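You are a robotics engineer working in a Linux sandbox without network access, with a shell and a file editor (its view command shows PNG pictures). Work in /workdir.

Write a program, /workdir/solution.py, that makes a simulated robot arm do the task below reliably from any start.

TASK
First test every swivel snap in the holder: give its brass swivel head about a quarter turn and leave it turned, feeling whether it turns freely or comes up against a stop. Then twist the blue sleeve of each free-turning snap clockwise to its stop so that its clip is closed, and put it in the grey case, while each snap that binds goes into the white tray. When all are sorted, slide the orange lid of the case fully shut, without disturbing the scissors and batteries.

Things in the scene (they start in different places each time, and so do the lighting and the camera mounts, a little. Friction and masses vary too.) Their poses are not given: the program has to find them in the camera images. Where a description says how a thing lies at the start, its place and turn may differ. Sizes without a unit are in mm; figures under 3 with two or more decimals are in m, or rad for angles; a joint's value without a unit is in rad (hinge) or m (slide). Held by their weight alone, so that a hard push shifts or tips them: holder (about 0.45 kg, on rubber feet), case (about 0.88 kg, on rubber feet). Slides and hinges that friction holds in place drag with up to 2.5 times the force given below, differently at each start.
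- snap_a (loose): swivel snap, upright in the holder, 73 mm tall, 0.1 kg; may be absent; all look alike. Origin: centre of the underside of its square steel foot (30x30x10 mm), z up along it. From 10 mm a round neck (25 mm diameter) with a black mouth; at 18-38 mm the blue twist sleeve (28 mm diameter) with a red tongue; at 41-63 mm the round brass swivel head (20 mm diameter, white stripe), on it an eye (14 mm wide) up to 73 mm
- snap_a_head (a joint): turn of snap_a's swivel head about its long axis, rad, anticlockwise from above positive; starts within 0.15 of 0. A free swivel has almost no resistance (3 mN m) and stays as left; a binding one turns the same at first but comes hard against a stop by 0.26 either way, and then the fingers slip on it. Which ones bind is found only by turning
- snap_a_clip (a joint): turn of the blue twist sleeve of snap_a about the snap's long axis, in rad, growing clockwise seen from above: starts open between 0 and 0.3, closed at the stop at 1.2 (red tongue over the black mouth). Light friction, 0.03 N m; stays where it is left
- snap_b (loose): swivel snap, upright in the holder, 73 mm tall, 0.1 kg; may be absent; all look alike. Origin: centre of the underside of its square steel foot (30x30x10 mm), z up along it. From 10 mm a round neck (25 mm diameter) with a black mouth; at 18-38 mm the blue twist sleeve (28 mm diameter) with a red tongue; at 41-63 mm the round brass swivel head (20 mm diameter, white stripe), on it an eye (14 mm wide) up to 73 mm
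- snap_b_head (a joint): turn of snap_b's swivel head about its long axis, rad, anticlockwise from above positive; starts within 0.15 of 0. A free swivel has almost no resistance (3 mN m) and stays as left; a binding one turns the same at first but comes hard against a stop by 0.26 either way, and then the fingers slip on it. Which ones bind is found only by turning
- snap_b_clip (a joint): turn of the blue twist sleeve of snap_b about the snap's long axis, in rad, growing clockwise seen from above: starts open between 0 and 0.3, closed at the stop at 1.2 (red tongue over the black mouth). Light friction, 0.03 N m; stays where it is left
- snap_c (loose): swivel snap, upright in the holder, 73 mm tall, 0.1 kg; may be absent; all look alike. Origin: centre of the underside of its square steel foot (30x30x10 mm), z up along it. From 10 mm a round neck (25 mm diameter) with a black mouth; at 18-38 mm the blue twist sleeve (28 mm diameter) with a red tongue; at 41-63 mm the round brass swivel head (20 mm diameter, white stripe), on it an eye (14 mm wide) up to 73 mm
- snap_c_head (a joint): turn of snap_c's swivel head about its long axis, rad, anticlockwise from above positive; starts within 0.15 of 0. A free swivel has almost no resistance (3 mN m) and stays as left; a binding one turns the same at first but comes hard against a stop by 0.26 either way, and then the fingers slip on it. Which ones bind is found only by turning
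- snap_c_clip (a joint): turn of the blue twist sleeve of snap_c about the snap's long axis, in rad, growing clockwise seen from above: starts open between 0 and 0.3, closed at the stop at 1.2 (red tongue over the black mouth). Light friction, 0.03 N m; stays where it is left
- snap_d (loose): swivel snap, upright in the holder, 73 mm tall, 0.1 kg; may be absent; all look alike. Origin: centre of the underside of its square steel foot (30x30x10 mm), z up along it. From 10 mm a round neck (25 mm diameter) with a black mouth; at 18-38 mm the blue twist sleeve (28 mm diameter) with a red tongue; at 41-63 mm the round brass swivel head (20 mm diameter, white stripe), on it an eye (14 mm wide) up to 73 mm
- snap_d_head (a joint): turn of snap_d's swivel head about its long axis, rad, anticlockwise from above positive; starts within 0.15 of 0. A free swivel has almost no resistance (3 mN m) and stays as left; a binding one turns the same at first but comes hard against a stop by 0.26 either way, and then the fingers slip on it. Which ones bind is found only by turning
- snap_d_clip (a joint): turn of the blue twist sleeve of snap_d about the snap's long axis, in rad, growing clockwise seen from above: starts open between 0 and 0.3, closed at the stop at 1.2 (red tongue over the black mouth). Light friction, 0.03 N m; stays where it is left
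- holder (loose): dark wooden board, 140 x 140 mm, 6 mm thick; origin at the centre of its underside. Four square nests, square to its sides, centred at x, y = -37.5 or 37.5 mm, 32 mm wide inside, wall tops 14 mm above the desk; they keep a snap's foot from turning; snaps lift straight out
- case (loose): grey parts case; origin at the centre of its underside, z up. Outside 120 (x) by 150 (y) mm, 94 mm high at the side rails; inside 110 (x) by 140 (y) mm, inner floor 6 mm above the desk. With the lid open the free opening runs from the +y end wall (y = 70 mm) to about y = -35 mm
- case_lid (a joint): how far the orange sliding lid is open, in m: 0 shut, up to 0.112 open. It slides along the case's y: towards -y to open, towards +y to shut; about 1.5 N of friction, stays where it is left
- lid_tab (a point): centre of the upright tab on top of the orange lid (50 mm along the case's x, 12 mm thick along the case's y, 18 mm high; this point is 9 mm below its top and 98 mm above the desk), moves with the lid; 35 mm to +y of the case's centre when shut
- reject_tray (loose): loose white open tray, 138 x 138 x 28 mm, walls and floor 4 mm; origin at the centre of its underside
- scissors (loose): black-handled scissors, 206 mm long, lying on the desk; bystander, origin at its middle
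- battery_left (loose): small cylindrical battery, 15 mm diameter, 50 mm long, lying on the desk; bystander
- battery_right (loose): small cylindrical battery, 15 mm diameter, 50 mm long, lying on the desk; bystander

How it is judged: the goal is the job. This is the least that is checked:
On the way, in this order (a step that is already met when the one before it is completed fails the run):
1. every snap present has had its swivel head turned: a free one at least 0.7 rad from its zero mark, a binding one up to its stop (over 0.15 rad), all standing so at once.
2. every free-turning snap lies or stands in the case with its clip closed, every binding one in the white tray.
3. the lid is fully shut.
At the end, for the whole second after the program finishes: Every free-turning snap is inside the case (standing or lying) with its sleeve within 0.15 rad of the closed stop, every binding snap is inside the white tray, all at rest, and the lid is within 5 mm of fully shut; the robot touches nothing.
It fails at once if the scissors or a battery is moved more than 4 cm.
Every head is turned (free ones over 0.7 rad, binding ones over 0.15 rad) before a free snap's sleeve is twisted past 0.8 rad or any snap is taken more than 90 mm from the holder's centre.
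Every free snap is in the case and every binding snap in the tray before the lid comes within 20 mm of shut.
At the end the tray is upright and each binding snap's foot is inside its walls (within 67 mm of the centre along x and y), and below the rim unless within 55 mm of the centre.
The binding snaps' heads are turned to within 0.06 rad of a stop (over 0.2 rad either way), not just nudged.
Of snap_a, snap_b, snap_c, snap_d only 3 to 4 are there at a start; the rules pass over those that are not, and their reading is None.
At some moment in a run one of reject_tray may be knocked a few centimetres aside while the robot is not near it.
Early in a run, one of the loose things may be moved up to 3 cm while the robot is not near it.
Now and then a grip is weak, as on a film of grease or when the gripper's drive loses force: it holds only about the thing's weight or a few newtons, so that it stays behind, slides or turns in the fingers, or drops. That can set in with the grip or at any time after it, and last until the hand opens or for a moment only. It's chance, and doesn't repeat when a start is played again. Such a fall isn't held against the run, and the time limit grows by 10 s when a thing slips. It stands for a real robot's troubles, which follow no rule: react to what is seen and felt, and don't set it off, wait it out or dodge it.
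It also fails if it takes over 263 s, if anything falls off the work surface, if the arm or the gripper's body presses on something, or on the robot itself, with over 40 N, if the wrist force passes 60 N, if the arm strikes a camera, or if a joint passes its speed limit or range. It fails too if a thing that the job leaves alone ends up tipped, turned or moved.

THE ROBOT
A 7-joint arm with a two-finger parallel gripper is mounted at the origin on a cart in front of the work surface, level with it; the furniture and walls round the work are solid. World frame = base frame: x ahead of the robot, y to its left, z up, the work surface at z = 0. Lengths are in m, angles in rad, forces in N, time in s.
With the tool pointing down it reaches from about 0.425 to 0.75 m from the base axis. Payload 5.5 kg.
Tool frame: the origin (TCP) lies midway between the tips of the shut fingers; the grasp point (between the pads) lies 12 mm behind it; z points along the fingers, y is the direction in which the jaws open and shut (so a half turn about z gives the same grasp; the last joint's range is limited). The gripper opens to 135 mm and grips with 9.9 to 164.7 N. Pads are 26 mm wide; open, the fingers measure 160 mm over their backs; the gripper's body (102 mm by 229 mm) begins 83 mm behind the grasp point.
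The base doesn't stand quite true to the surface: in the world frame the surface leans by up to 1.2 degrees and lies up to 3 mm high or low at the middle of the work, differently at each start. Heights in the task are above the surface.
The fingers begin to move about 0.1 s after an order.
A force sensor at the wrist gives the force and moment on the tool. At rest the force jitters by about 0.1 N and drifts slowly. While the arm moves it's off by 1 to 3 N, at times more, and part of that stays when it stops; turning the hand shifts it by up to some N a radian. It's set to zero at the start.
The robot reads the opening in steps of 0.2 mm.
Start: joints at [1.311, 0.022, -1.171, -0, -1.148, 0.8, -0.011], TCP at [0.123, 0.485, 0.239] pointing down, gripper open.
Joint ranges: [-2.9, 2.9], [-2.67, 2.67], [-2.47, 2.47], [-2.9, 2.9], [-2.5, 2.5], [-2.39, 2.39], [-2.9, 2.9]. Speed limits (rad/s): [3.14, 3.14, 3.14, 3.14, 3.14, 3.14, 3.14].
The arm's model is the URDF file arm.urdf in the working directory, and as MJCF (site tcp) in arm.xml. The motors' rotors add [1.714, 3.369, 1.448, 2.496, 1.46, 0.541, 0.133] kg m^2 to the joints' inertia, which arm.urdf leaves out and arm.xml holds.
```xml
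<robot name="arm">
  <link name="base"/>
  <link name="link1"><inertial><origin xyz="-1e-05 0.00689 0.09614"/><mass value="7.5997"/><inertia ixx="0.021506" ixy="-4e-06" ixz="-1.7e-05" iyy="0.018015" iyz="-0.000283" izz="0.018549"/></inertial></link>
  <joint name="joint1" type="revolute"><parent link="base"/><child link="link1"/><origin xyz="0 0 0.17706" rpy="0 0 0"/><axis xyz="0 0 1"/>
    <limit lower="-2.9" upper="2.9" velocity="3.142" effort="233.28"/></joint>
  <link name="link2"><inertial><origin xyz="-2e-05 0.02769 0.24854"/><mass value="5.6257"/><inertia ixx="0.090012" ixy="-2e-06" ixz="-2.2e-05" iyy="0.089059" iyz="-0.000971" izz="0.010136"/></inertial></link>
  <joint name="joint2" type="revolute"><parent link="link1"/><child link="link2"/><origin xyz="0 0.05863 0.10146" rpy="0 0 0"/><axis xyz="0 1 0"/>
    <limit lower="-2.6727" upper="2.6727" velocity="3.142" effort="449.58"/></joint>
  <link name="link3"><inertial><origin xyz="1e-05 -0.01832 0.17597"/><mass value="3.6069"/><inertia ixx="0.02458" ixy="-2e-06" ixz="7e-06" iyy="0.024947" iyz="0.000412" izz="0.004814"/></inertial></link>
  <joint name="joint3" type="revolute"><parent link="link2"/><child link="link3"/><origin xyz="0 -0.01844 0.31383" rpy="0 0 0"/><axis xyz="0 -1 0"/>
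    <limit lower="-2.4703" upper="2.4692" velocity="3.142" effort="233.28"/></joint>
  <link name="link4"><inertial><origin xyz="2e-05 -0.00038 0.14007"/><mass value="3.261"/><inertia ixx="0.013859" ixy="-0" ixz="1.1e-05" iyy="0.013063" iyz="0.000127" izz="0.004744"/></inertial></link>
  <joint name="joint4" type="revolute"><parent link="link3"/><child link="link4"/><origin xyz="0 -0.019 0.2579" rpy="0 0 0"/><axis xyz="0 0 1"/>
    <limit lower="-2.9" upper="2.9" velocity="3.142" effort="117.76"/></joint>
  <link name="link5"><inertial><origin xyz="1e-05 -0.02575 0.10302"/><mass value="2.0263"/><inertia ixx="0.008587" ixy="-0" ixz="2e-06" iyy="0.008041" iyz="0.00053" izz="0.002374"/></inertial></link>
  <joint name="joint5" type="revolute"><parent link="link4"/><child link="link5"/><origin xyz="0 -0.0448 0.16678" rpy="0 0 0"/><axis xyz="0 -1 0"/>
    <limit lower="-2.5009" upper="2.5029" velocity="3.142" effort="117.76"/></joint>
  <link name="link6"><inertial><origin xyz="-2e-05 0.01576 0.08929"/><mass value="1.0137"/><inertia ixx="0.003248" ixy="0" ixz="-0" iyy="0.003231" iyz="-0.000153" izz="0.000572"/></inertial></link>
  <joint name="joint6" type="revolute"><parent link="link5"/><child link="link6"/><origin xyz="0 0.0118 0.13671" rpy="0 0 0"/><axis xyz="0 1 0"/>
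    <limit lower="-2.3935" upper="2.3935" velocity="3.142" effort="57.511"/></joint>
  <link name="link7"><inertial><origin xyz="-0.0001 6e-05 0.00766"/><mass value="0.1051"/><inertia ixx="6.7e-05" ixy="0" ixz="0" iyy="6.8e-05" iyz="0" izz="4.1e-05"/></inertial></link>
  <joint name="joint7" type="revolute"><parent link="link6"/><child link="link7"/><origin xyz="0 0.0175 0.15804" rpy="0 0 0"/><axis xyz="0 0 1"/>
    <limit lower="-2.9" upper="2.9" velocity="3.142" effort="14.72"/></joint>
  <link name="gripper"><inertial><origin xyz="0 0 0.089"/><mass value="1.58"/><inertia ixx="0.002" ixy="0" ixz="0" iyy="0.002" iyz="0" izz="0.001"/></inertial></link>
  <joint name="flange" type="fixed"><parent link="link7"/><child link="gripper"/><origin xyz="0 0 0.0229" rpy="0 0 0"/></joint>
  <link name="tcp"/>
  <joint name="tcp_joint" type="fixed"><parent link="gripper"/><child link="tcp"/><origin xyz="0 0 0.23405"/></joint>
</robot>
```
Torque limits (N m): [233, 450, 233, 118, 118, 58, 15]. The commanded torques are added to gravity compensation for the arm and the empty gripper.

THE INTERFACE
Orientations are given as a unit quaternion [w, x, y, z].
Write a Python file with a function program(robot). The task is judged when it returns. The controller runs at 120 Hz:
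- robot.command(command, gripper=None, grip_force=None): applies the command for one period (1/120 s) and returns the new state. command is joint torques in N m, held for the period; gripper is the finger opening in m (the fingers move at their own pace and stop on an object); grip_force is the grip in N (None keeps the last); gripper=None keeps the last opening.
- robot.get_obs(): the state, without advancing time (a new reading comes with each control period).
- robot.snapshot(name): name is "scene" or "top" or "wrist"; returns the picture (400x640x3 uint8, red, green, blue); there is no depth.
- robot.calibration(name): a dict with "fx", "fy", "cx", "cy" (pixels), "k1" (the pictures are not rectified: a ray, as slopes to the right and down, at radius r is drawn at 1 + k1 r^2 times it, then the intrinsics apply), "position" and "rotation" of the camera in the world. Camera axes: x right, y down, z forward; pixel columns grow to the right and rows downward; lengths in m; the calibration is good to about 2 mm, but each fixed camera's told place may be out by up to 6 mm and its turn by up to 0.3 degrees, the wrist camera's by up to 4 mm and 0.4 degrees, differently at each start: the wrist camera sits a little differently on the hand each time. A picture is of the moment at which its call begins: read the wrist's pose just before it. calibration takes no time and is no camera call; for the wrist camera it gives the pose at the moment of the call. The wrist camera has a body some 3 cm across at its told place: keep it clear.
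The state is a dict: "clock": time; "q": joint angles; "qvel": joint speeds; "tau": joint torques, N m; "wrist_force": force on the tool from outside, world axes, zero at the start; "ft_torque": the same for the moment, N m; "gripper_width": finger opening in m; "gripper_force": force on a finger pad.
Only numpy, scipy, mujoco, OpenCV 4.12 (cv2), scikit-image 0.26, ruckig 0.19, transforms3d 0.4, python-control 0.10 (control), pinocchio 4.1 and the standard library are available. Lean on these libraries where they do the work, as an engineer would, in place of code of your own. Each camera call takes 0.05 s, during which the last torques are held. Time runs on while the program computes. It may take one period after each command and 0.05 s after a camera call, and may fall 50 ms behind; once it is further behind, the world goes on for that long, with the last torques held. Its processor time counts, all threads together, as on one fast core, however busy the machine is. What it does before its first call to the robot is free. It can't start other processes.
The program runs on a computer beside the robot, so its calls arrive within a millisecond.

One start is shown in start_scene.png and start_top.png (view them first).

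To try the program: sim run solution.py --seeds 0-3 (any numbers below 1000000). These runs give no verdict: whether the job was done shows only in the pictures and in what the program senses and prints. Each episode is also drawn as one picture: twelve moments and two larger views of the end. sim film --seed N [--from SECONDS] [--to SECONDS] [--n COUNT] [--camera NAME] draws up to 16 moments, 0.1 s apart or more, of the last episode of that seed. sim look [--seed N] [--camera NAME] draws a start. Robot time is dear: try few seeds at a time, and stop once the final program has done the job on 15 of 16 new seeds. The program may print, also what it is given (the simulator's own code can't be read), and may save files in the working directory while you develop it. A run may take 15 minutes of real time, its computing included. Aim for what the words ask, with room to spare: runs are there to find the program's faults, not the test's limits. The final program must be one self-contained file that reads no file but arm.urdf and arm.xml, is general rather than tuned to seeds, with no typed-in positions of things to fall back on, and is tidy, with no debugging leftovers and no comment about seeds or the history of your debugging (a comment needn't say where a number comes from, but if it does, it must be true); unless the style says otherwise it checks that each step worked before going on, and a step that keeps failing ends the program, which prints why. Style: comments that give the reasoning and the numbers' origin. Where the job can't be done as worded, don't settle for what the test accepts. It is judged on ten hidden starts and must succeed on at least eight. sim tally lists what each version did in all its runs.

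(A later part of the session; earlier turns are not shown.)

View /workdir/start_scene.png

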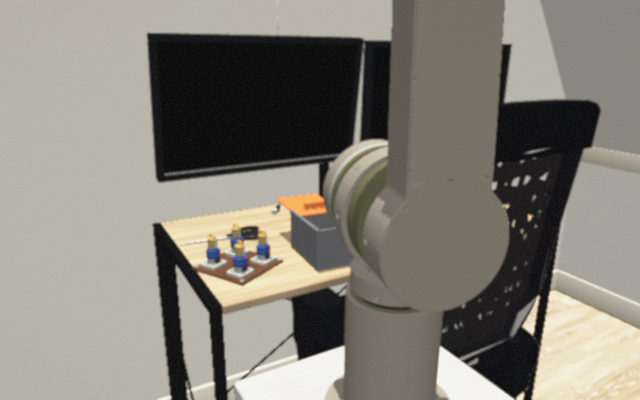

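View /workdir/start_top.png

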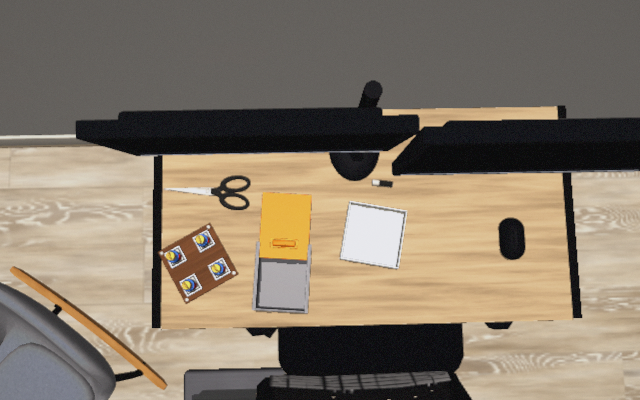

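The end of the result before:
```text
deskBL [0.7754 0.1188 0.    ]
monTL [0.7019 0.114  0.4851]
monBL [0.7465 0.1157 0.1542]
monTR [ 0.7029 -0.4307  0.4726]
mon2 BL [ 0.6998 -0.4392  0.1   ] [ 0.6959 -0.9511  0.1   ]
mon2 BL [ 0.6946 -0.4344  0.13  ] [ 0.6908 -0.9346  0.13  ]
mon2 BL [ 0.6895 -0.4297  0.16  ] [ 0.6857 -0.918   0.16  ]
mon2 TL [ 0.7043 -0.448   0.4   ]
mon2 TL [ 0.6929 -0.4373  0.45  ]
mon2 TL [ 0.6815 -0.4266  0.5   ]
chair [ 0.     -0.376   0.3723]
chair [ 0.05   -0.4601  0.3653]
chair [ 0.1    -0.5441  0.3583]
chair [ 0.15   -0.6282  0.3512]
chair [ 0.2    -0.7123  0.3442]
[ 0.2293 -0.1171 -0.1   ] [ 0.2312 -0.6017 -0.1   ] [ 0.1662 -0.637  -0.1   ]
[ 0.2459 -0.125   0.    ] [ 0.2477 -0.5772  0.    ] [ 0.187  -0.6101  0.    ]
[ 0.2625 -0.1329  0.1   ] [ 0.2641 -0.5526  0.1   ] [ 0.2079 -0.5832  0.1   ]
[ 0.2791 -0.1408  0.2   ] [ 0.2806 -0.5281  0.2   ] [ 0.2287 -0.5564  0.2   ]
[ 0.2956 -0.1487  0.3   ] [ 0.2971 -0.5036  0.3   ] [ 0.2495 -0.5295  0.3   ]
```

```bash
cd /workdir; cat > base.py <<'E'
import numpy as np, cv2, pickle, time, mujoco
from scipy.spatial.transform import Rotation as Ro
DT=1/120
DOWN=np.diag([-1.,1,-1])
def rot(x): return (Ro.from_rotvec([x[4],x[5],0])*Ro.from_rotvec([0,0,x[3]])).as_matrix()@DOWN
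class Arm:
    def __init__(s,robot):
        s.m=mujoco.MjModel.from_xml_path('arm.xml'); s.m.opt.gravity[:]=0; s.d=mujoco.MjData(s.m)
        s.r=robot; s.o=robot.get_obs(); s.q=s.o['q'].copy(); s.v=np.zeros(7); s.I=np.zeros(7)
        p,R=s.fk(s.q); s.x=np.r_[p,np.arctan2(-R[1,0],-R[0,0]),0,0]; s.log=[]; s.g=None; s.gf=None
        s.q=s.ik(s.x,s.q); s.w=25
    def fk(s,q):
        s.d.qpos[:]=q; mujoco.mj_kinematics(s.m,s.d); return s.d.site_xpos[0].copy(),s.d.site_xmat[0].reshape(3,3).copy()
    def ik(s,x,q):
        q=q.copy(); R=rot(x); J=np.zeros((7,7)); J[6,4]=1
        u=np.clip((np.hypot(x[0],x[1])-.5)/.3,0,1); q5=-1.148+.75*u*u*(3-2*u)
        for i in range(2):
            p,Rc=s.fk(q); mujoco.mj_comPos(s.m,s.d); mujoco.mj_jacSite(s.m,s.d,J[:3],J[3:6],0)
            q+=np.linalg.solve(J,np.r_[x[:3]-p,.5*np.cross(Rc.T,R.T).sum(0),q5-q[4]])
        return q
    def step(s,x):
        q=s.ik(x,s.q); v=(q-s.q)/DT; a=(v-s.v)/DT
        e=s.q-s.o['q']; ev=(v+s.v)/2-s.o['qvel']; w=s.w
        s.I+=e*DT
        s.d.qpos[:]=s.o['q']; s.d.qvel[:]=v; mujoco.mj_forward(s.m,s.d)
        M=np.zeros((7,7)); mujoco.mj_fullM(s.m,M,s.d.qM)
        tau=M@(a+w*w*e+1.8*w*ev+w**3/6*s.I)+s.d.qfrc_bias
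        s.tau=tau
        s.log.append(np.r_[s.o['clock'],s.q,s.o['q'],v,s.o['qvel'],tau,x[:3],s.d.site_xpos[0],s.o['wrist_force'],s.o['ft_torque'],s.o['gripper_width'],s.o['gripper_force']])
        s.q,s.v,s.x=q,v,np.array(x)
        s.o=s.r.command(tau,s.g,s.gf)
    def move(s,x,T=None):
        x=np.r_[x,0,0][:6]; x0=s.x.copy(); d=x-x0
        T=T or max(.5,np.linalg.norm(d[:3])/.25,np.abs(d[3:]).max()/.9); n=int(T/DT)
        for i in range(1,n+1):
            u=i/n; s.step(x0+d*u**3*(10-15*u+6*u*u))
    def hold(s,T):
        for i in range(int(T/DT)): s.step(s.x)
    def shot(s,name='wrist'):
        s.hold(.3); o=s.r.get_obs(); c=s.r.calibration(name); im=s.r.snapshot(name); s.o=s.r.get_obs()
        return dict(c=c,im=im,T=s.fk(o['q']),w=o['gripper_width'])
E
cat base.py > p1.py; cat >> p1.py <<'E'
def program(robot):
    a=Arm(robot); S=[a.shot('top')]
    a.move([.38,.3,.25,.6]); a.move([.5,-.11,.2,0])
    for x in ([.52,-.11,.2,0],[.52,-.11,.12,0],[.5,-.11,.13,1.2],[.5,-.11,.13,-1.5],[.5,-.11,.13,-2.6],[.46,-.11,.13,0,0,-.3],[.5,-.11,.2,0],[.53,-.31,.2,0],[.52,-.51,.2,0],[.45,-.45,.3,-2.4],[.48,-.2,.3,-.3,0,-.35]):
        a.move(x); S.append(a.shot())
        if x[1]==-.51: S+= [a.shot('scene'),a.shot('top')]
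    a.move([.5,0,.25,0]); a.g=.03; a.hold(1.5); S+= [a.shot(),a.shot('scene')]
    pickle.dump((S,np.array(a.log)),open('d/p1.pkl','wb'))
E
python3 -c "import mujoco;print(mujoco.__version__)"; python3 - <<'E'
from base import *
class R:
    def get_obs(s): return dict(q=np.array([1.311, 0.022, -1.171, -0, -1.148, 0.8, -0.011]),qvel=np.zeros(7),clock=0,wrist_force=np.zeros(3),ft_torque=np.zeros(3),gripper_width=0,gripper_force=0)
    def command(s,*a): return s.get_obs()
a=Arm(R());np.set_printoptions(precision=2,suppress=True)
t=time.time()
for x in ([.38,.3,.25,.6],[.5,-.11,.2,0],[.5,-.11,.13,-2.6],[.46,-.11,.13,0,0,-.3],[.52,-.51,.2,0],[.52,-.55,.05,0],[.45,-.45,.3,-2.4],[.48,-.2,.3,-.3,0,-.35],[.42,0,.02,0]):
    a.move(x);print(x,a.q, a.d.xpos[7])
print((time.time()-t)/len(a.log), np.abs(np.array(a.log)[:,15:22]).max(0))
E
```

```text
3.10.0
Traceback (most recent call last):
  File "<stdin>", line 8, in <module>
  File "/workdir/base.py", line 36, in move
    u=i/n; s.step(x0+d*u**3*(10-15*u+6*u*u))
           ~~~~~~^^^^^^^^^^^^^^^^^^^^^^^^^^^
  File "/workdir/base.py", line 26, in step
    M=np.zeros((7,7)); mujoco.mj_fullM(s.m,M,s.d.qM)
                       ~~~~~~~~~~~~~~~^^^^^^^^^^^^^^
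TypeError: mj_fullM(): incompatible function arguments. The following argument types are supported:
    1. (m: mujoco._structs.MjModel, d: mujoco._structs.MjData, dst: typing.Annotated[numpy.typing.NDArray[numpy.float64], "[m, n]", "flags.writeable", "flags.c_contiguous"]) -> None

Invoked with: <mujoco._structs.MjModel object at 0x7f0abf2cd270>, array([[0., 0., 0., 0., 0., 0., 0.],
       [0., 0., 0., 0., 0., 0., 0.],
       [0., 0., 0., 0., 0., 0., 0.],
       [0., 0., 0., 0., 0., 0., 0.],
       [0., 0., 0., 0., 0., 0., 0.],
       [0., 0., 0., 0., 0., 0., 0.],
       [0., 0., 0., 0., 0., 0., 0.]]), array([ 3.53,  7.19, -0.15,  3.32, -2.06,  0.  ,  2.82, -0.09,  0.11,
        0.52,  1.77, -0.01,  0.33, -0.04,  0.  ,  0.67, -0.18, -0.  ,
       -0.1 , -0.07,  0.  ,  0.13, -0.  ,  0.  , -0.  ,  0.  ,  0.  ,
       -0.  ])
```

```bash
cd /workdir; sed -i 's/mj_fullM(s.m,M,s.d.qM)/mj_fullM(s.m,s.d,M)/' base.py p1.py; python3 - <<'E'
from base import *
class R:
    def get_obs(s): return dict(q=np.array([1.311, 0.022, -1.171, -0, -1.148, 0.8, -0.011]),qvel=np.zeros(7),clock=0,wrist_force=np.zeros(3),ft_torque=np.zeros(3),gripper_width=0,gripper_force=0)
    def command(s,*a): return s.get_obs()
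a=Arm(R());np.set_printoptions(precision=2,suppress=True)
t=time.time()
for x in ([.38,.3,.25,.6],[.5,-.11,.2,0],[.5,-.11,.13,-2.6],[.46,-.11,.13,0,0,-.3],[.52,-.51,.2,0],[.52,-.55,.05,0],[.45,-.45,.3,-2.4],[.48,-.2,.3,-.3,0,-.35],[.42,0,.02,0]):
    a.move(x);a.fk(a.q);print(x,a.q, a.d.xpos[3],a.d.xpos[7],rot(a.x)[:,2])
print((time.time()-t)/len(a.log), np.abs(np.array(a.log)[:,15:22]).max(0))
E
```

```text
[0.38, 0.3, 0.25, 0.6] [ 0.66 -0.02 -1.19  0.   -1.15  0.82  0.06] [-0.03  0.03  0.59] [0.38 0.3  0.51] [ 0.  0. -1.]
[0.5, -0.11, 0.2, 0] [-0.23  0.05 -1.22 -0.   -1.14  0.73 -0.23] [0.02 0.04 0.59] [ 0.5  -0.11  0.46] [ 0.  0. -1.]
[0.5, -0.11, 0.13, -2.6] [-0.23  0.05 -1.36  0.   -1.14  0.58  2.37] [0.03 0.04 0.59] [ 0.5  -0.11  0.39] [ 0.  0. -1.]
[0.46, -0.11, 0.13, 0, 0, -0.3] [-0.37 -0.47 -1.85  0.11 -1.15  0.33 -0.36] [-0.12  0.09  0.56] [ 0.38 -0.11  0.38] [ 0.3   0.   -0.96]
[0.52, -0.51, 0.2, 0] [-0.78  0.64 -0.66 -0.   -0.51  1.34 -0.78] [ 0.16 -0.1   0.53] [ 0.52 -0.51  0.46] [ 0.  0. -1.]
[0.52, -0.55, 0.05, 0] [-0.82  0.72 -0.83  0.   -0.44  1.15 -0.82] [ 0.17 -0.12  0.51] [ 0.52 -0.55  0.31] [ 0.  0. -1.]
[0.45, -0.45, 0.3, -2.4] [-0.79  0.43 -0.66 -0.   -0.82  1.23  1.61] [ 0.12 -0.07  0.56] [ 0.45 -0.45  0.56] [ 0.  0. -1.]
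[0.48, -0.2, 0.3, -0.3, 0, -0.35] [-0.61 -0.3  -1.39  0.2  -1.14  0.62 -0.25] [-0.05  0.09  0.58] [ 0.39 -0.2   0.54] [ 0.34  0.   -0.94]
[0.42, 0, 0.02, 0] [-0.01 -0.17 -1.8   0.   -1.15  0.36 -0.01] [-0.05  0.04  0.59] [ 0.42 -0.    0.28] [ 0.  0. -1.]
0.00031672229712036837 [1.03 1.12 1.19 0.35 1.13 1.46 1.78]
```

```bash
cd /workdir; sim run p1.py --seeds 0; cat > a1.py <<'E'
from base import *
import matplotlib; 
E
python3 -c "import matplotlib; print(matplotlib.__version__)"; python3 - <<'E'
from base import *
S,L=pickle.load(open('d/p1.pkl','rb'))
ims=[s['im'] for s in S[1:]]
while len(ims)%3: ims.append(ims[0]*0)
cv2.imwrite('m.png',np.vstack([np.hstack(ims[i:i+3]) for i in range(0,len(ims),3)])[...,::-1])
np.set_printoptions(precision=2,suppress=True,linewidth=200)
for r in L[::40]: print('%.2f'%r[0],(r[36:39]-r[39:42])*1e3,(r[1:8]-r[8:15])*1e3,r[42:45],r[45:48]*1e3,r[48]*1e3)
E
```

View /workdir/m.png

```text
seed 0: ran (28.74 s)
  peaks (forces smoothed over 0.04 s; joint_speed as a share of its limit): {'wrist_N': 4.62, 'joint_speed': 0.76}
seed 0 drawn, picture: /workdir/pics/film_2_0.png
1 run
3.11.2
0.00 [0. 0. 0.] [ 0.08 -1.76 -1.81 -0.08  0.14 -1.2   0.05] [0. 0. 0.] [-3.04 -1.96 -4.57] 135.171
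0.38 [ 0.09 -0.06  0.01] [-0.03 -1.82 -1.87 -0.08  0.14 -1.2   0.08] [-0.01 -0.18 -0.01] [ 2.44  1.   -9.36] 135.171
0.72 [ 2.7  -5.   -0.85] [-3.26 -4.39 -6.29 -0.13  0.13  2.61  7.58] [-2.72  0.15 -0.35] [115.66 176.24  22.05] 135.171
1.05 [ 2.89 -3.34  0.7 ] [-1.03  0.86  1.91 -0.06  0.13  4.13  0.71] [ 1.91 -0.06  0.72] [ -23.88 -100.43    0.26] 135.171
1.38 [3.05 1.55 1.49] [ 1.17 11.03 13.65 -0.03  0.13  3.43 -0.05] [ 4.46 -0.6  -0.07] [-111.88 -259.05   -4.97] 135.171
1.72 [0.07 0.04 0.04] [ 0.53  0.1   0.21 -0.1   0.15 -0.07 -0.71] [ 1.94  0.05 -0.33] [59.04  5.65 12.  ] 135.171
2.05 [-0.3  -3.46 -2.7 ] [ -1.06 -12.67 -17.08  -0.11   0.13  -9.53 -14.71] [3.93 0.28 0.42] [120.46 -57.43  23.5 ] 135.171
2.38 [ 4.35 -3.27 -0.71] [-1.11 -1.06 -1.5  -0.09  0.15 -8.83 -2.85] [ 1.44 -2.68 -1.39] [ -0.99 -49.46  29.61] 135.171
2.72 [ 6.37 -2.93  3.16] [ 0.86 14.65 20.97 -0.06  0.14  3.87  0.12] [ 3.39 -1.15 -2.69] [-127.17  -57.36   13.4 ] 135.171
3.05 [ 1.23 -0.66  0.63] [ 1.18  1.76  3.31 -0.05  0.13  0.96  0.79] [ 3.42 -5.36  0.68] [-230.58 -146.47   34.57] 135.171
3.38 [-0.05  0.52  0.  ] [ 1.   -0.24 -0.28 -0.08  0.22  0.72  0.62] [ 1.88 -3.12 -0.01] [-68.9   26.38  33.86] 135.171
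3.72 [-4.27  4.32  0.27] [ 6.11  0.65  1.04 -0.08  1.45 15.55  8.41] [ 3.71 -3.66 -0.37] [-105.95 -173.99   29.01] 135.171
4.05 [-0.88  0.52  0.05] [ 0.67 -0.4  -0.36 -0.08  0.18  2.28  7.16] [ 2.83 -2.93 -0.15] [-60.   -68.68  38.76] 135.171
4.43 [ 2.78 -0.67 -7.32] [ -0.01  -4.07 -14.01  -0.09   0.08 -20.15   0.81] [ 1.81 -3.12 -0.17] [-82.74 -87.74  42.99] 135.171
4.77 [ 0.11 -0.07 -0.24] [-0.01 -0.67 -1.21 -0.08  0.05 -1.34  0.04] [ 2.67 -3.71 -0.46] [-100.72 -104.39   27.99] 135.171
5.15 [-0.19 -0.05  0.27] [-0.07 -1.07 -0.62 -0.08 -0.14 -0.12 -8.51] [ 2.59 -3.34 -0.32] [-92.36 -73.18  32.54] 135.171
5.48 [-3.52 -0.31  2.67] [ -1.87 -10.88  -5.62  -0.09  -5.32  -1.32 -10.4 ] [ 2.64 -3.34 -0.49] [ -68.01 -113.02   16.84] 135.171
5.82 [-0.84 -2.69  0.57] [-5.24 -1.88 -0.87 -0.09 -1.06 -1.52 -2.24] [ 1.86 -1.24  0.36] [ 10.61 -61.72  22.39] 135.171
6.15 [-0.16 -0.37  0.12] [-0.67  0.    0.19 -0.08 -0.08  0.15  3.63] [0.41 0.07 0.28] [-13.44 -22.48  30.39] 135.171
6.48 [-0.12 -0.07  0.02] [-0.09  0.15  0.2  -0.08 -0.01  0.39  4.22] [ 0.39  0.11 -0.25] [ 0.6  -6.25 11.17] 135.171
6.87 [-0.12 -0.07  0.02] [-0.09  0.15  0.2  -0.08 -0.02  0.39  7.89] [ 0.41  0.16 -0.28] [ 6.06 -4.64  8.15] 135.171
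7.20 [-0.12 -0.07  0.02] [-0.1   0.15  0.2  -0.08 -0.01  0.39  6.44] [ 0.55  0.24 -0.12] [ 10.07 -26.26  12.81] 135.171
7.53 [-0.12 -0.07  0.02] [-0.1   0.15  0.2  -0.08 -0.01  0.39  2.71] [ 1.86  0.05 -0.29] [ -8.62 -57.51  35.06] 135.171
7.87 [-0.12 -0.07  0.02] [-0.1   0.15  0.2  -0.08 -0.01  0.39  2.02] [ 2.93 -1.61  0.55] [-40.15 -72.32  36.  ] 135.171
8.20 [-0.12 -0.07  0.02] [-0.1   0.15  0.2  -0.08 -0.01  0.39  0.97] [ 1.93 -3.27  0.28] [-106.14  -75.56   29.4 ] 135.171
8.53 [-0.12 -0.07  0.02] [-0.1   0.15  0.2  -0.08 -0.01  0.39 -0.36] [ 2.36 -4.83 -0.92] [-144.82  -67.59   51.22] 135.171
8.87 [-0.04  0.3   0.02] [ 0.65  0.15  0.2  -0.08 -0.01  0.39 -1.59] [ 0.4  -7.02 -0.99] [-215.54  -13.63   41.62] 135.171
9.20 [-0.01  0.42  0.02] [ 0.88  0.15  0.2  -0.09 -0.01  0.39 -2.3 ] [ 0.25 -7.84 -0.26] [-208.45    0.76   69.81] 135.171
9.53 [-0.01  0.42  0.02] [ 0.88  0.15  0.2  -0.08 -0.01  0.39 -2.03] [ 0.07 -7.42 -0.56] [-198.38    3.16   66.53] 135.171
9.87 [-0.01  0.42  0.02] [ 0.88  0.15  0.2  -0.08 -0.01  0.39 -1.48] [-0.37 -7.52 -0.38] [-215.44    3.97   68.09] 135.171
10.25 [-0.01  0.42  0.02] [ 0.88  0.15  0.19 -0.08 -0.01  0.39  2.34] [-1.13 -7.17 -0.11] [-217.44    3.51   92.58] 135.171
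10.58 [-0.01  0.42  0.02] [ 0.88  0.15  0.2  -0.08 -0.01  0.39  4.8 ] [-1.91 -7.41  0.61] [-204.74   54.78   64.66] 135.171
10.92 [-0.01  0.42  0.02] [ 0.88  0.15  0.2  -0.08 -0.01  0.39 -0.6 ] [-2.57 -6.68 -0.47] [-177.2    98.79   33.67] 135.171
11.25 [-0.01  0.42  0.02] [ 0.88  0.15  0.2  -0.08 -0.01  0.39 -4.56] [-4.09 -5.76 -0.42] [-166.21  116.87   51.71] 135.171
11.63 [-0.01  0.42  0.02] [ 0.88  0.15  0.2  -0.09 -0.02  0.39 -4.49] [-4.22 -5.8  -0.31] [-161.6   114.81   49.08] 135.171
11.97 [ 0.86  0.08 -0.38] [ -0.36  -2.15  -3.04   0.87   0.44  -4.1  -11.65] [-3.24 -6.03 -0.52] [-169.19   71.31   35.46] 135.171
12.30 [ 0.46 -0.6  -0.02] [-6.93 -0.82 -0.7   5.72 -0.31 -2.41 -3.57] [-3.41 -5.97 -0.43] [-162.28  114.21   33.13] 135.171
12.63 [-0.02 -0.28  0.08] [-1.63 -0.4  -0.28  1.1   0.19 -0.4  -2.49] [-2.82 -6.53  0.38] [-202.59  190.62   35.16] 135.171
12.97 [-0.12 -0.21  0.17] [-0.48 -0.22  0.1   0.12  0.06 -0.07 -1.51] [ 0.67 -7.37  1.17] [-178.89  257.71   32.45] 135.171
13.30 [-0.19 -0.19  0.1 ] [-0.38  0.05  0.23  0.02  0.08  0.19 -0.03] [ 3.07 -6.39 -0.14] [-172.21  257.04   37.51] 135.171
13.63 [-0.1  -0.12  0.15] [-0.21  0.21  0.44  0.01  0.1   0.34  1.41] [ 2.23 -5.11  0.07] [-174.26  329.74   21.19] 135.171
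13.97 [-0.01 -0.1   0.11] [-0.03  0.41  0.52 -0.1   0.13  0.33  2.43] [ 1.56 -3.35  1.8 ] [-75.82 470.45  36.62] 135.171
14.30 [ 0.04 -0.03  0.06] [ 0.05  0.42  0.44 -0.06  0.13  0.32  2.43] [ 2.81 -3.01  1.03] [-93.15 444.16  14.45] 135.171
14.63 [ 0.05 -0.03  0.04] [ 0.04  0.34  0.33 -0.06  0.12  0.23  1.74] [ 2.83 -3.65  0.95] [-102.88  449.12   -4.18] 135.171
15.02 [-1.89  2.25  2.76] [13.29 21.14 23.4  -9.69  0.28 25.04 17.43] [-0.54 -5.46 -3.61] [-190.66  705.55   -8.11] 135.171
15.35 [ 1.05 -0.42  0.93] [ 0.95  1.31  2.55 -1.26  3.49  3.79  2.2 ] [ 3.77 -3.9  -0.16] [-116.7  -145.45   35.54] 135.171
15.73 [ 0.21 -0.36  0.03] [-0.77 -3.46 -3.7   0.31  1.16 -2.01 -0.43] [ 3.42 -3.09 -0.1 ] [-91.72 -91.12  38.02] 135.171
16.07 [ 0.41 -5.49  0.25] [ -4.66   1.81   2.38   1.71   0.73   1.78 -12.95] [ 4.   -3.57  0.59] [-12.94 -60.35  39.  ] 135.171
16.40 [ 0.77 -0.14  0.16] [ 0.1  -0.21  0.03  1.77  0.35  0.11  0.3 ] [ 2.24 -6.74  0.34] [-372.07 -134.01   38.34] 135.171
16.73 [ 0.64  1.   -0.02] [ 0.52 -1.42 -1.46  1.72 -0.98 -2.28  1.89] [ 3.21 -2.92 -0.15] [ -81.85 -100.94   36.3 ] 135.171
17.12 [ 0.14 -2.75  0.17] [-0.83  1.37  1.72  1.67  1.43  2.68 -2.14] [3.13 0.11 1.82] [169.68 -97.87  32.63] 135.171
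17.45 [ 0.86 -2.26  0.44] [ 0.39  1.87  3.13  1.02  0.71  1.48 -0.25] [ 2.15 -6.36 -1.56] [-398.5   -58.21   26.5 ] 135.171
17.78 [ 0.31  0.15 -0.05] [ 0.58 -2.04 -2.49 -0.22 -1.45 -3.46  1.69] [ 2.62 -3.12 -0.44] [-80.55 -74.43  31.73] 135.171
18.17 [ 0.32  0.14 -0.05] [ 0.59 -2.05 -2.49 -0.22 -1.45 -3.46  1.69] [ 2.72 -2.96 -0.33] [-97.41 -86.99   9.56] 135.171
18.55 [ 0.31  0.14 -0.05] [ 0.59 -2.05 -2.49 -0.22 -1.45 -3.46  1.69] [ 2.75 -3.06 -0.34] [-95.97 -87.69  25.32] 135.171
18.93 [-0.05  0.46  0.48] [ 0.54 -3.39 -3.13 -0.22 -2.64 -3.95 11.59] [ 2.82 -2.98 -0.56] [-78.55 -83.78  45.95] 135.171
19.27 [ 0.1  -0.28 -0.49] [ -0.01  -7.02 -10.35  -0.22  -1.73 -10.01   5.27] [ 1.66 -4.   -0.77] [-128.62  -76.92   49.55] 135.171
19.60 [-1.5  -0.12 -0.82] [-1.42 -2.45 -5.73 -0.22  0.37 -2.33  2.71] [ 3.53 -4.87 -1.5 ] [-172.62 -105.45   67.21] 135.171
19.93 [-0.74  0.04  0.49] [-0.52 -0.16 -0.36 -0.22 -0.07 -0.28  1.66] [ 1.09 -7.02 -0.06] [-168.4   -16.8    59.66] 135.171
20.27 [ 0.05 -0.36  1.74] [-0.11  1.43  4.25 -0.21 -0.58  0.38  0.09] [-0.58 -8.92  0.24] [-217.74   40.93   76.56] 135.171
20.60 [ 0.8  -1.05  3.11] [-0.06  3.32  9.83 -0.22 -1.33  1.09 -1.49] [-1.17 -7.01 -0.42] [-169.91   50.58   59.93] 135.171
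20.93 [ 0.01 -0.17  0.47] [-0.    0.52  1.19 -0.21  0.13  0.23 -2.51] [-3.96 -6.88 -0.84] [-175.94  137.7    59.86] 135.171
21.27 [-0.24 -0.31  0.04] [-0.45  0.08  0.09 -0.22  0.2   0.12 -2.19] [-3.23 -6.01  0.1 ] [-153.02   91.31   46.65] 135.171
21.60 [0.2  0.06 0.08] [ 0.46  0.02  0.12 -0.22  0.23  0.09 -1.81] [-3.32 -6.02  0.05] [-171.32   96.9    59.37] 135.171
21.98 [ 0.35  2.83 -2.74] [  1.52  -3.02  -9.43   2.28   1.07  -1.06 -15.33] [-4.22 -6.69 -0.51] [-211.89  147.99   44.93] 135.171
22.32 [ 0.7   2.85 -1.65] [ 2.65 -2.38 -6.24  0.22  0.47 -1.59 -5.45] [-2.11 -5.86  0.51] [-243.71  138.45   49.18] 135.171
22.65 [0.55 1.64 0.02] [ 0.48 -0.62 -0.73  0.06  0.04 -1.01 -2.58] [-2.68 -7.33  0.69] [-215.21  213.78   29.5 ] 135.171
22.98 [0.58 1.63 0.33] [ 0.5   0.02  0.49 -0.08  0.36 -0.06 -0.85] [-2.19 -6.58 -1.29] [-205.52  355.12   26.8 ] 135.171
23.32 [0.43 1.2  0.37] [ 0.46  0.59  1.16 -0.21  0.35  0.55  1.16] [ 1.95 -5.42  0.45] [-137.33  435.4    33.36] 135.171
23.65 [0.22 0.46 0.31] [ 0.24  0.9   1.39 -0.22  0.14  0.69  2.47] [ 1.81 -4.63  0.4 ] [-119.14  518.95   20.1 ] 135.171
23.98 [-0.02 -0.07  0.12] [-0.03  0.7   0.94 -0.14 -0.03  0.59  2.15] [ 2.86 -4.16  1.12] [-95.64 508.89  19.08] 135.171
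24.32 [-0.04 -0.09  0.08] [-0.07  0.62  0.79 -0.1  -0.02  0.54  1.84] [ 2.83 -4.37  0.76] [-140.76  528.29  -13.33] 135.171
24.70 [-3.38  2.7   0.39] [ 4.29 16.77 21.35 -7.4  -1.57 21.59 15.05] [ 0.97 -6.64  0.83] [-361.47  506.61  -76.9 ] 135.171
25.03 [-0.25  1.85  0.22] [-0.96  4.17  5.86  0.39 -0.51  5.    0.93] [ 4.42 -1.01 -2.62] [182.64 -80.35  56.08] 135.171
25.37 [ 0.11 -0.57  0.08] [-2.35 -1.87 -1.75  1.2   0.27 -1.22 -1.25] [ 2.57 -3.31 -0.28] [-89.43 -70.61  36.9 ] 133.72199999999998
25.70 [ 0.11 -0.57  0.08] [-2.35 -1.87 -1.75  1.2   0.27 -1.21 -1.26] [ 2.71 -3.39 -0.07] [-101.84  -66.68   35.67] 71.62199999999999
26.03 [ 0.11 -0.57  0.08] [-2.35 -1.87 -1.76  1.2   0.27 -1.22 -1.25] [ 2.79 -3.36 -0.03] [-82.58 -87.1   33.56] 30.221999999999998
26.37 [ 0.11 -0.57  0.08] [-2.36 -1.86 -1.76  1.2   0.27 -1.21 -1.26] [ 2.72 -3.43 -0.11] [-89.56 -78.6   42.95] 30.015
26.70 [0.11 0.19 0.08] [-0.83 -1.87 -1.75  1.2   0.27 -1.21 -1.26] [ 2.67 -3.33 -0.37] [-96.61 -71.61  23.75] 30.015
27.03 [0.11 0.49 0.08] [-0.23 -1.86 -1.76  1.2   0.27 -1.21 -1.26] [ 2.82 -3.64 -0.08] [-97.61 -81.62  34.1 ] 30.015
```

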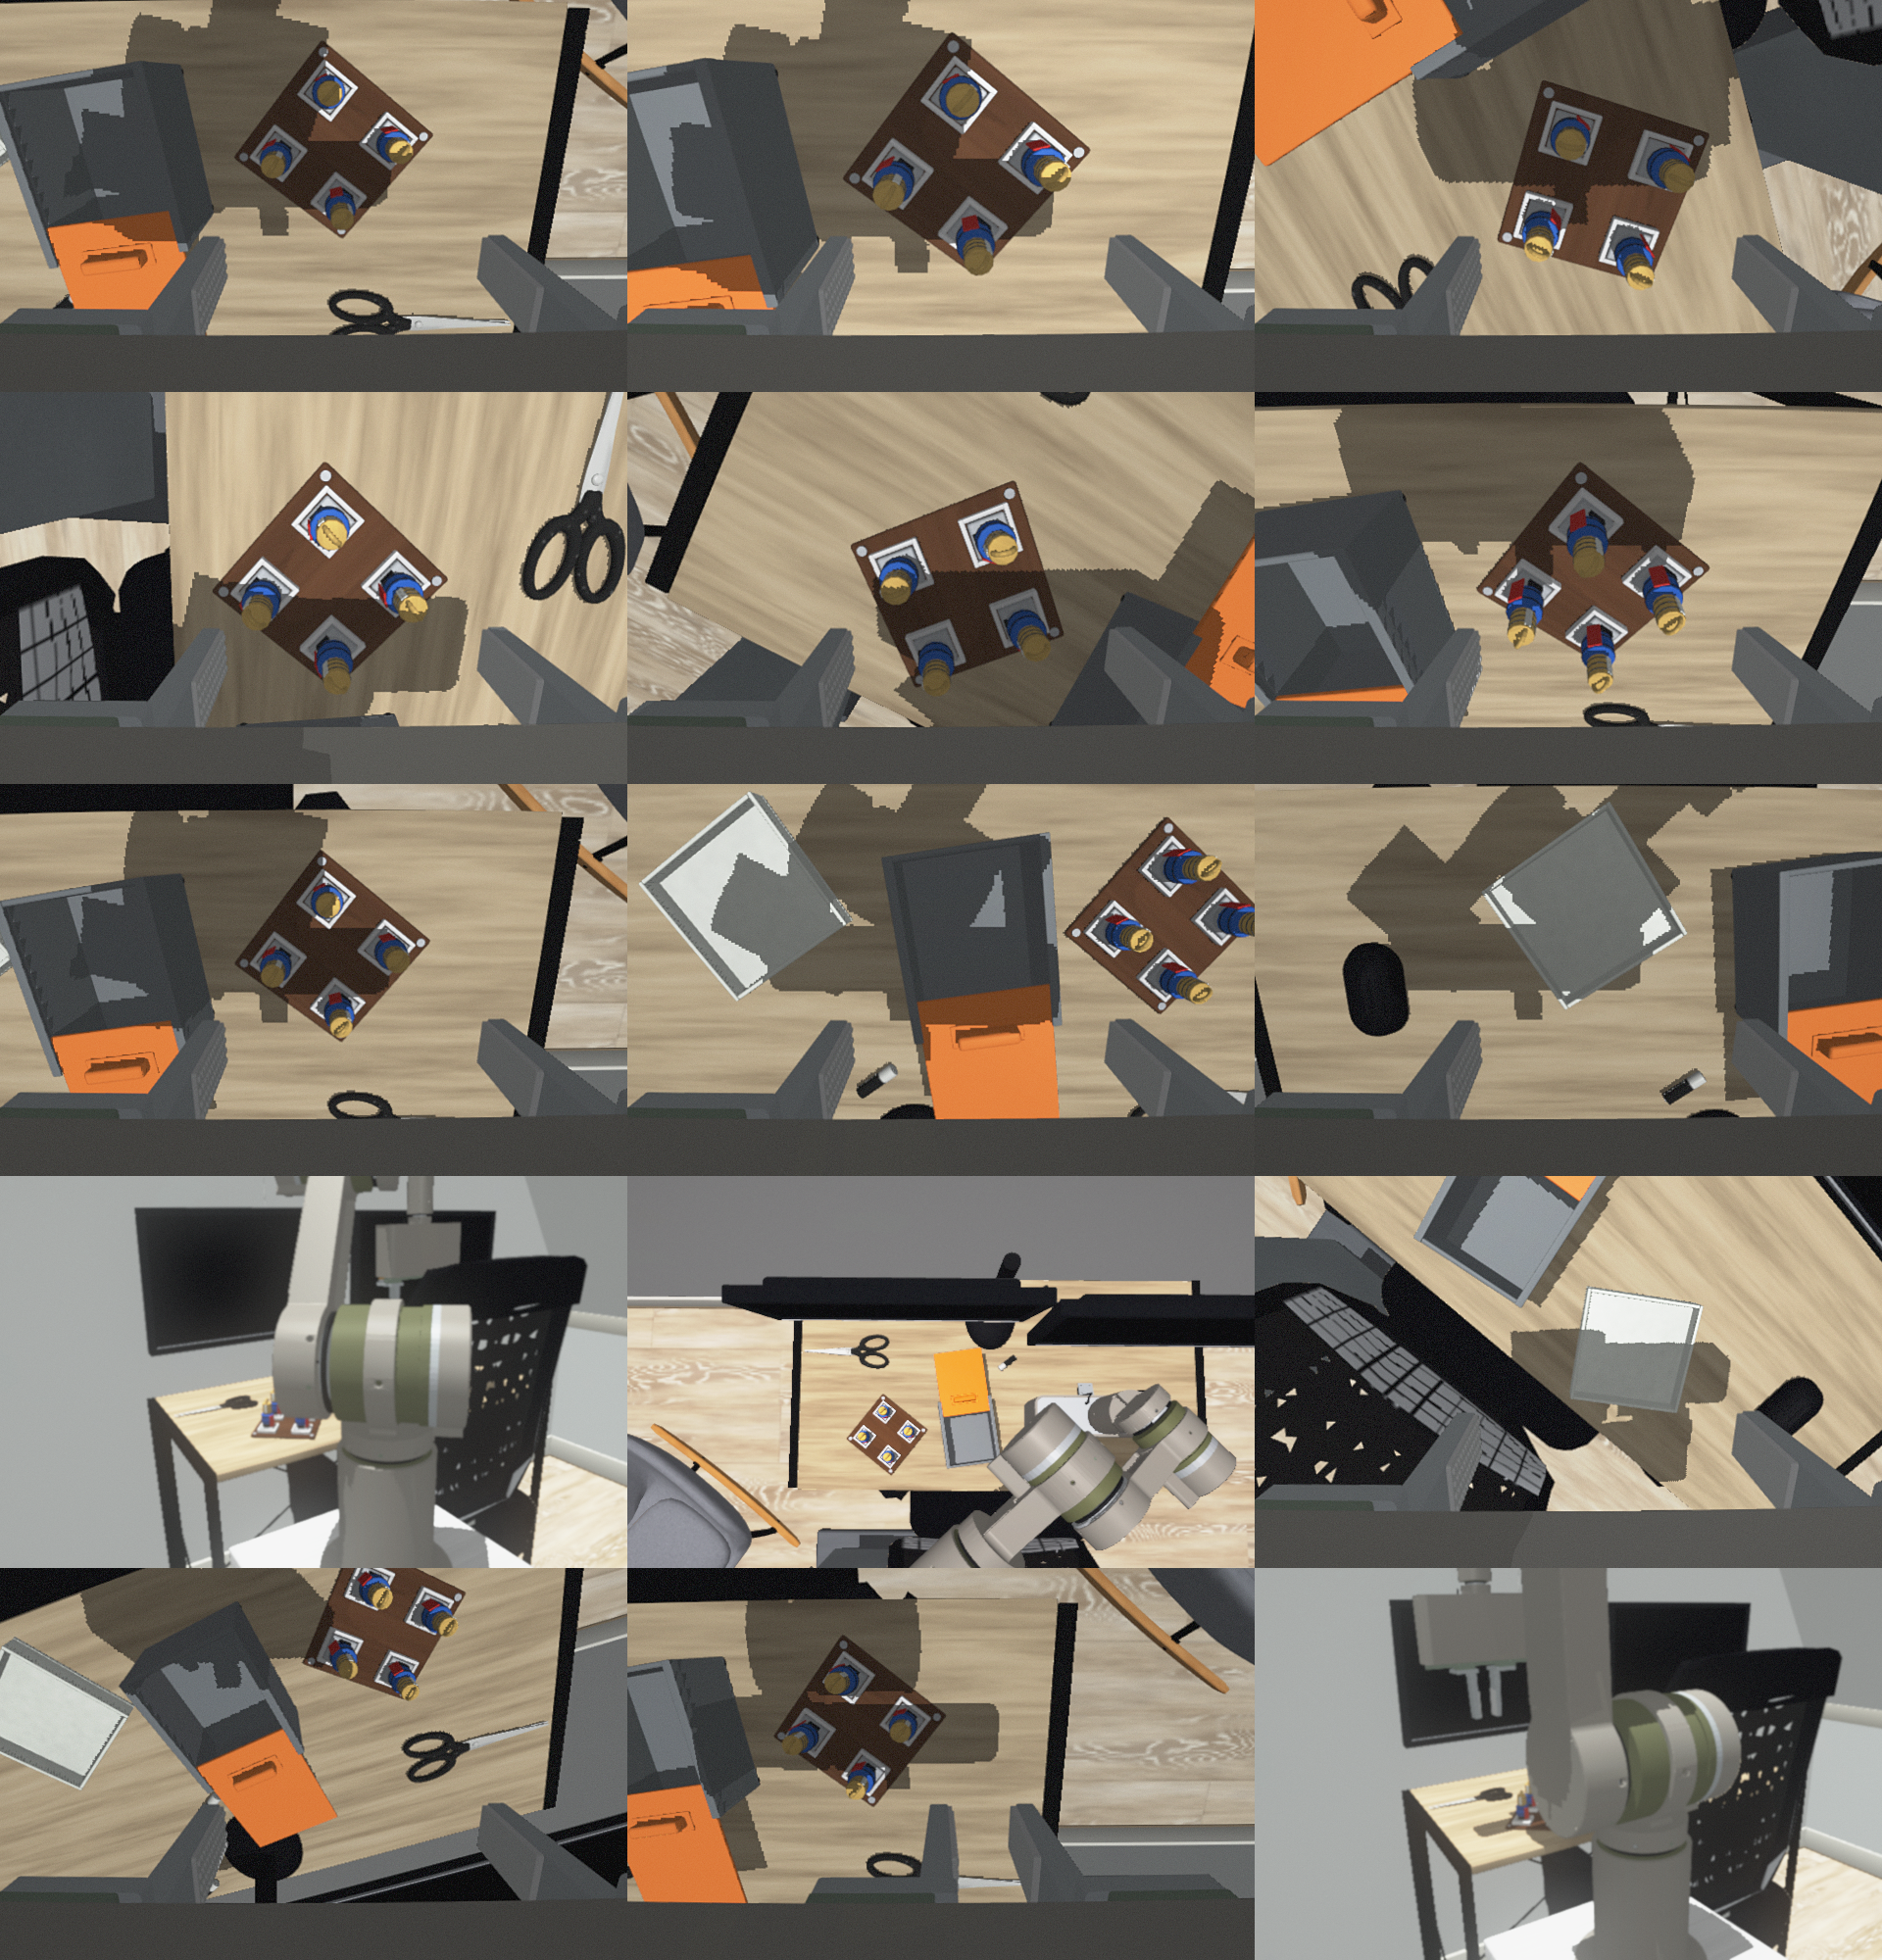

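```bash
cd /workdir; python3 - <<'E'
from base import *
import matplotlib; matplotlib.use('Agg'); import matplotlib.pyplot as P
from scipy.signal import savgol_filter as sg
S,L=pickle.load(open('d/p1.pkl','rb'))
m=mujoco.MjModel.from_xml_path('arm.xml');m.opt.gravity[:]=0;d=mujoco.MjData(m)
q=L[:,8:15];v=L[:,22:29];tau=L[:,29:36];a=sg(v,9,2,deriv=1,delta=DT,axis=0);ts=sg(tau,9,2,axis=0)
res=[]
for i in range(len(L)):
    d.qpos[:]=q[i];d.qvel[:]=v[i];d.qacc[:]=a[i];mujoco.mj_inverse(m,d);res.append(ts[i]-d.qfrc_inverse)
res=np.array(res)
f,ax=P.subplots(3,3,figsize=(16,11));ax=ax.ravel()
for j in range(7):
    ax[j].scatter(v[:,j],res[:,j],s=3,c=L[:,0]);ax[j].grid()
    k=np.abs(v[:,j])>.03
    A=np.c_[np.sign(v[k,j]),v[k,j],np.ones(k.sum()),a[k,j]];print(j,np.linalg.lstsq(A,res[k,j],rcond=None)[0].round(2))
ax[7].plot(L[:,0],L[:,47]);ax[8].plot(L[-100:,22:29])
print(q[-40:].std(0),v[-40:].std(0), L[-100:,42:48].std(0))
P.tight_layout();P.savefig('m2.png',dpi=80)
c=[cv2.resize(S[6]['im'][60:320,210:470],None,fx=3.5,fy=3.5,interpolation=cv2.INTER_CUBIC),cv2.resize(S[2]['im'][25:285,215:475],None,fx=3.5,fy=3.5,interpolation=cv2.INTER_CUBIC)]
cv2.imwrite('m.png',cv2.convertScaleAbs(np.hstack(c)[...,::-1],alpha=1.4))
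E
```

View /workdir/m.png

View /workdir/m2.png

```text
0 [11.58  5.34 -0.05  0.15]
1 [32.   13.46  0.2   0.  ]
2 [16.02  5.66  0.06  0.09]
3 [ 8.29  5.42 -0.19  0.04]
4 [ 5.54  3.66 -0.02  0.02]
5 [4.75 1.82 0.01 0.02]
6 [ 0.92  0.52 -0.    0.01]
[1.09569629e-06 1.35266679e-06 1.37857964e-06 1.43393294e-06
 1.43507288e-06 1.33609316e-06 1.37098414e-06] [0.00157582 0.00141424 0.00138015 0.00159424 0.00164719 0.0020866
 0.00152612] [0.08815808 0.20145625 0.1012888  0.01652632 0.00620557 0.00730976]
```

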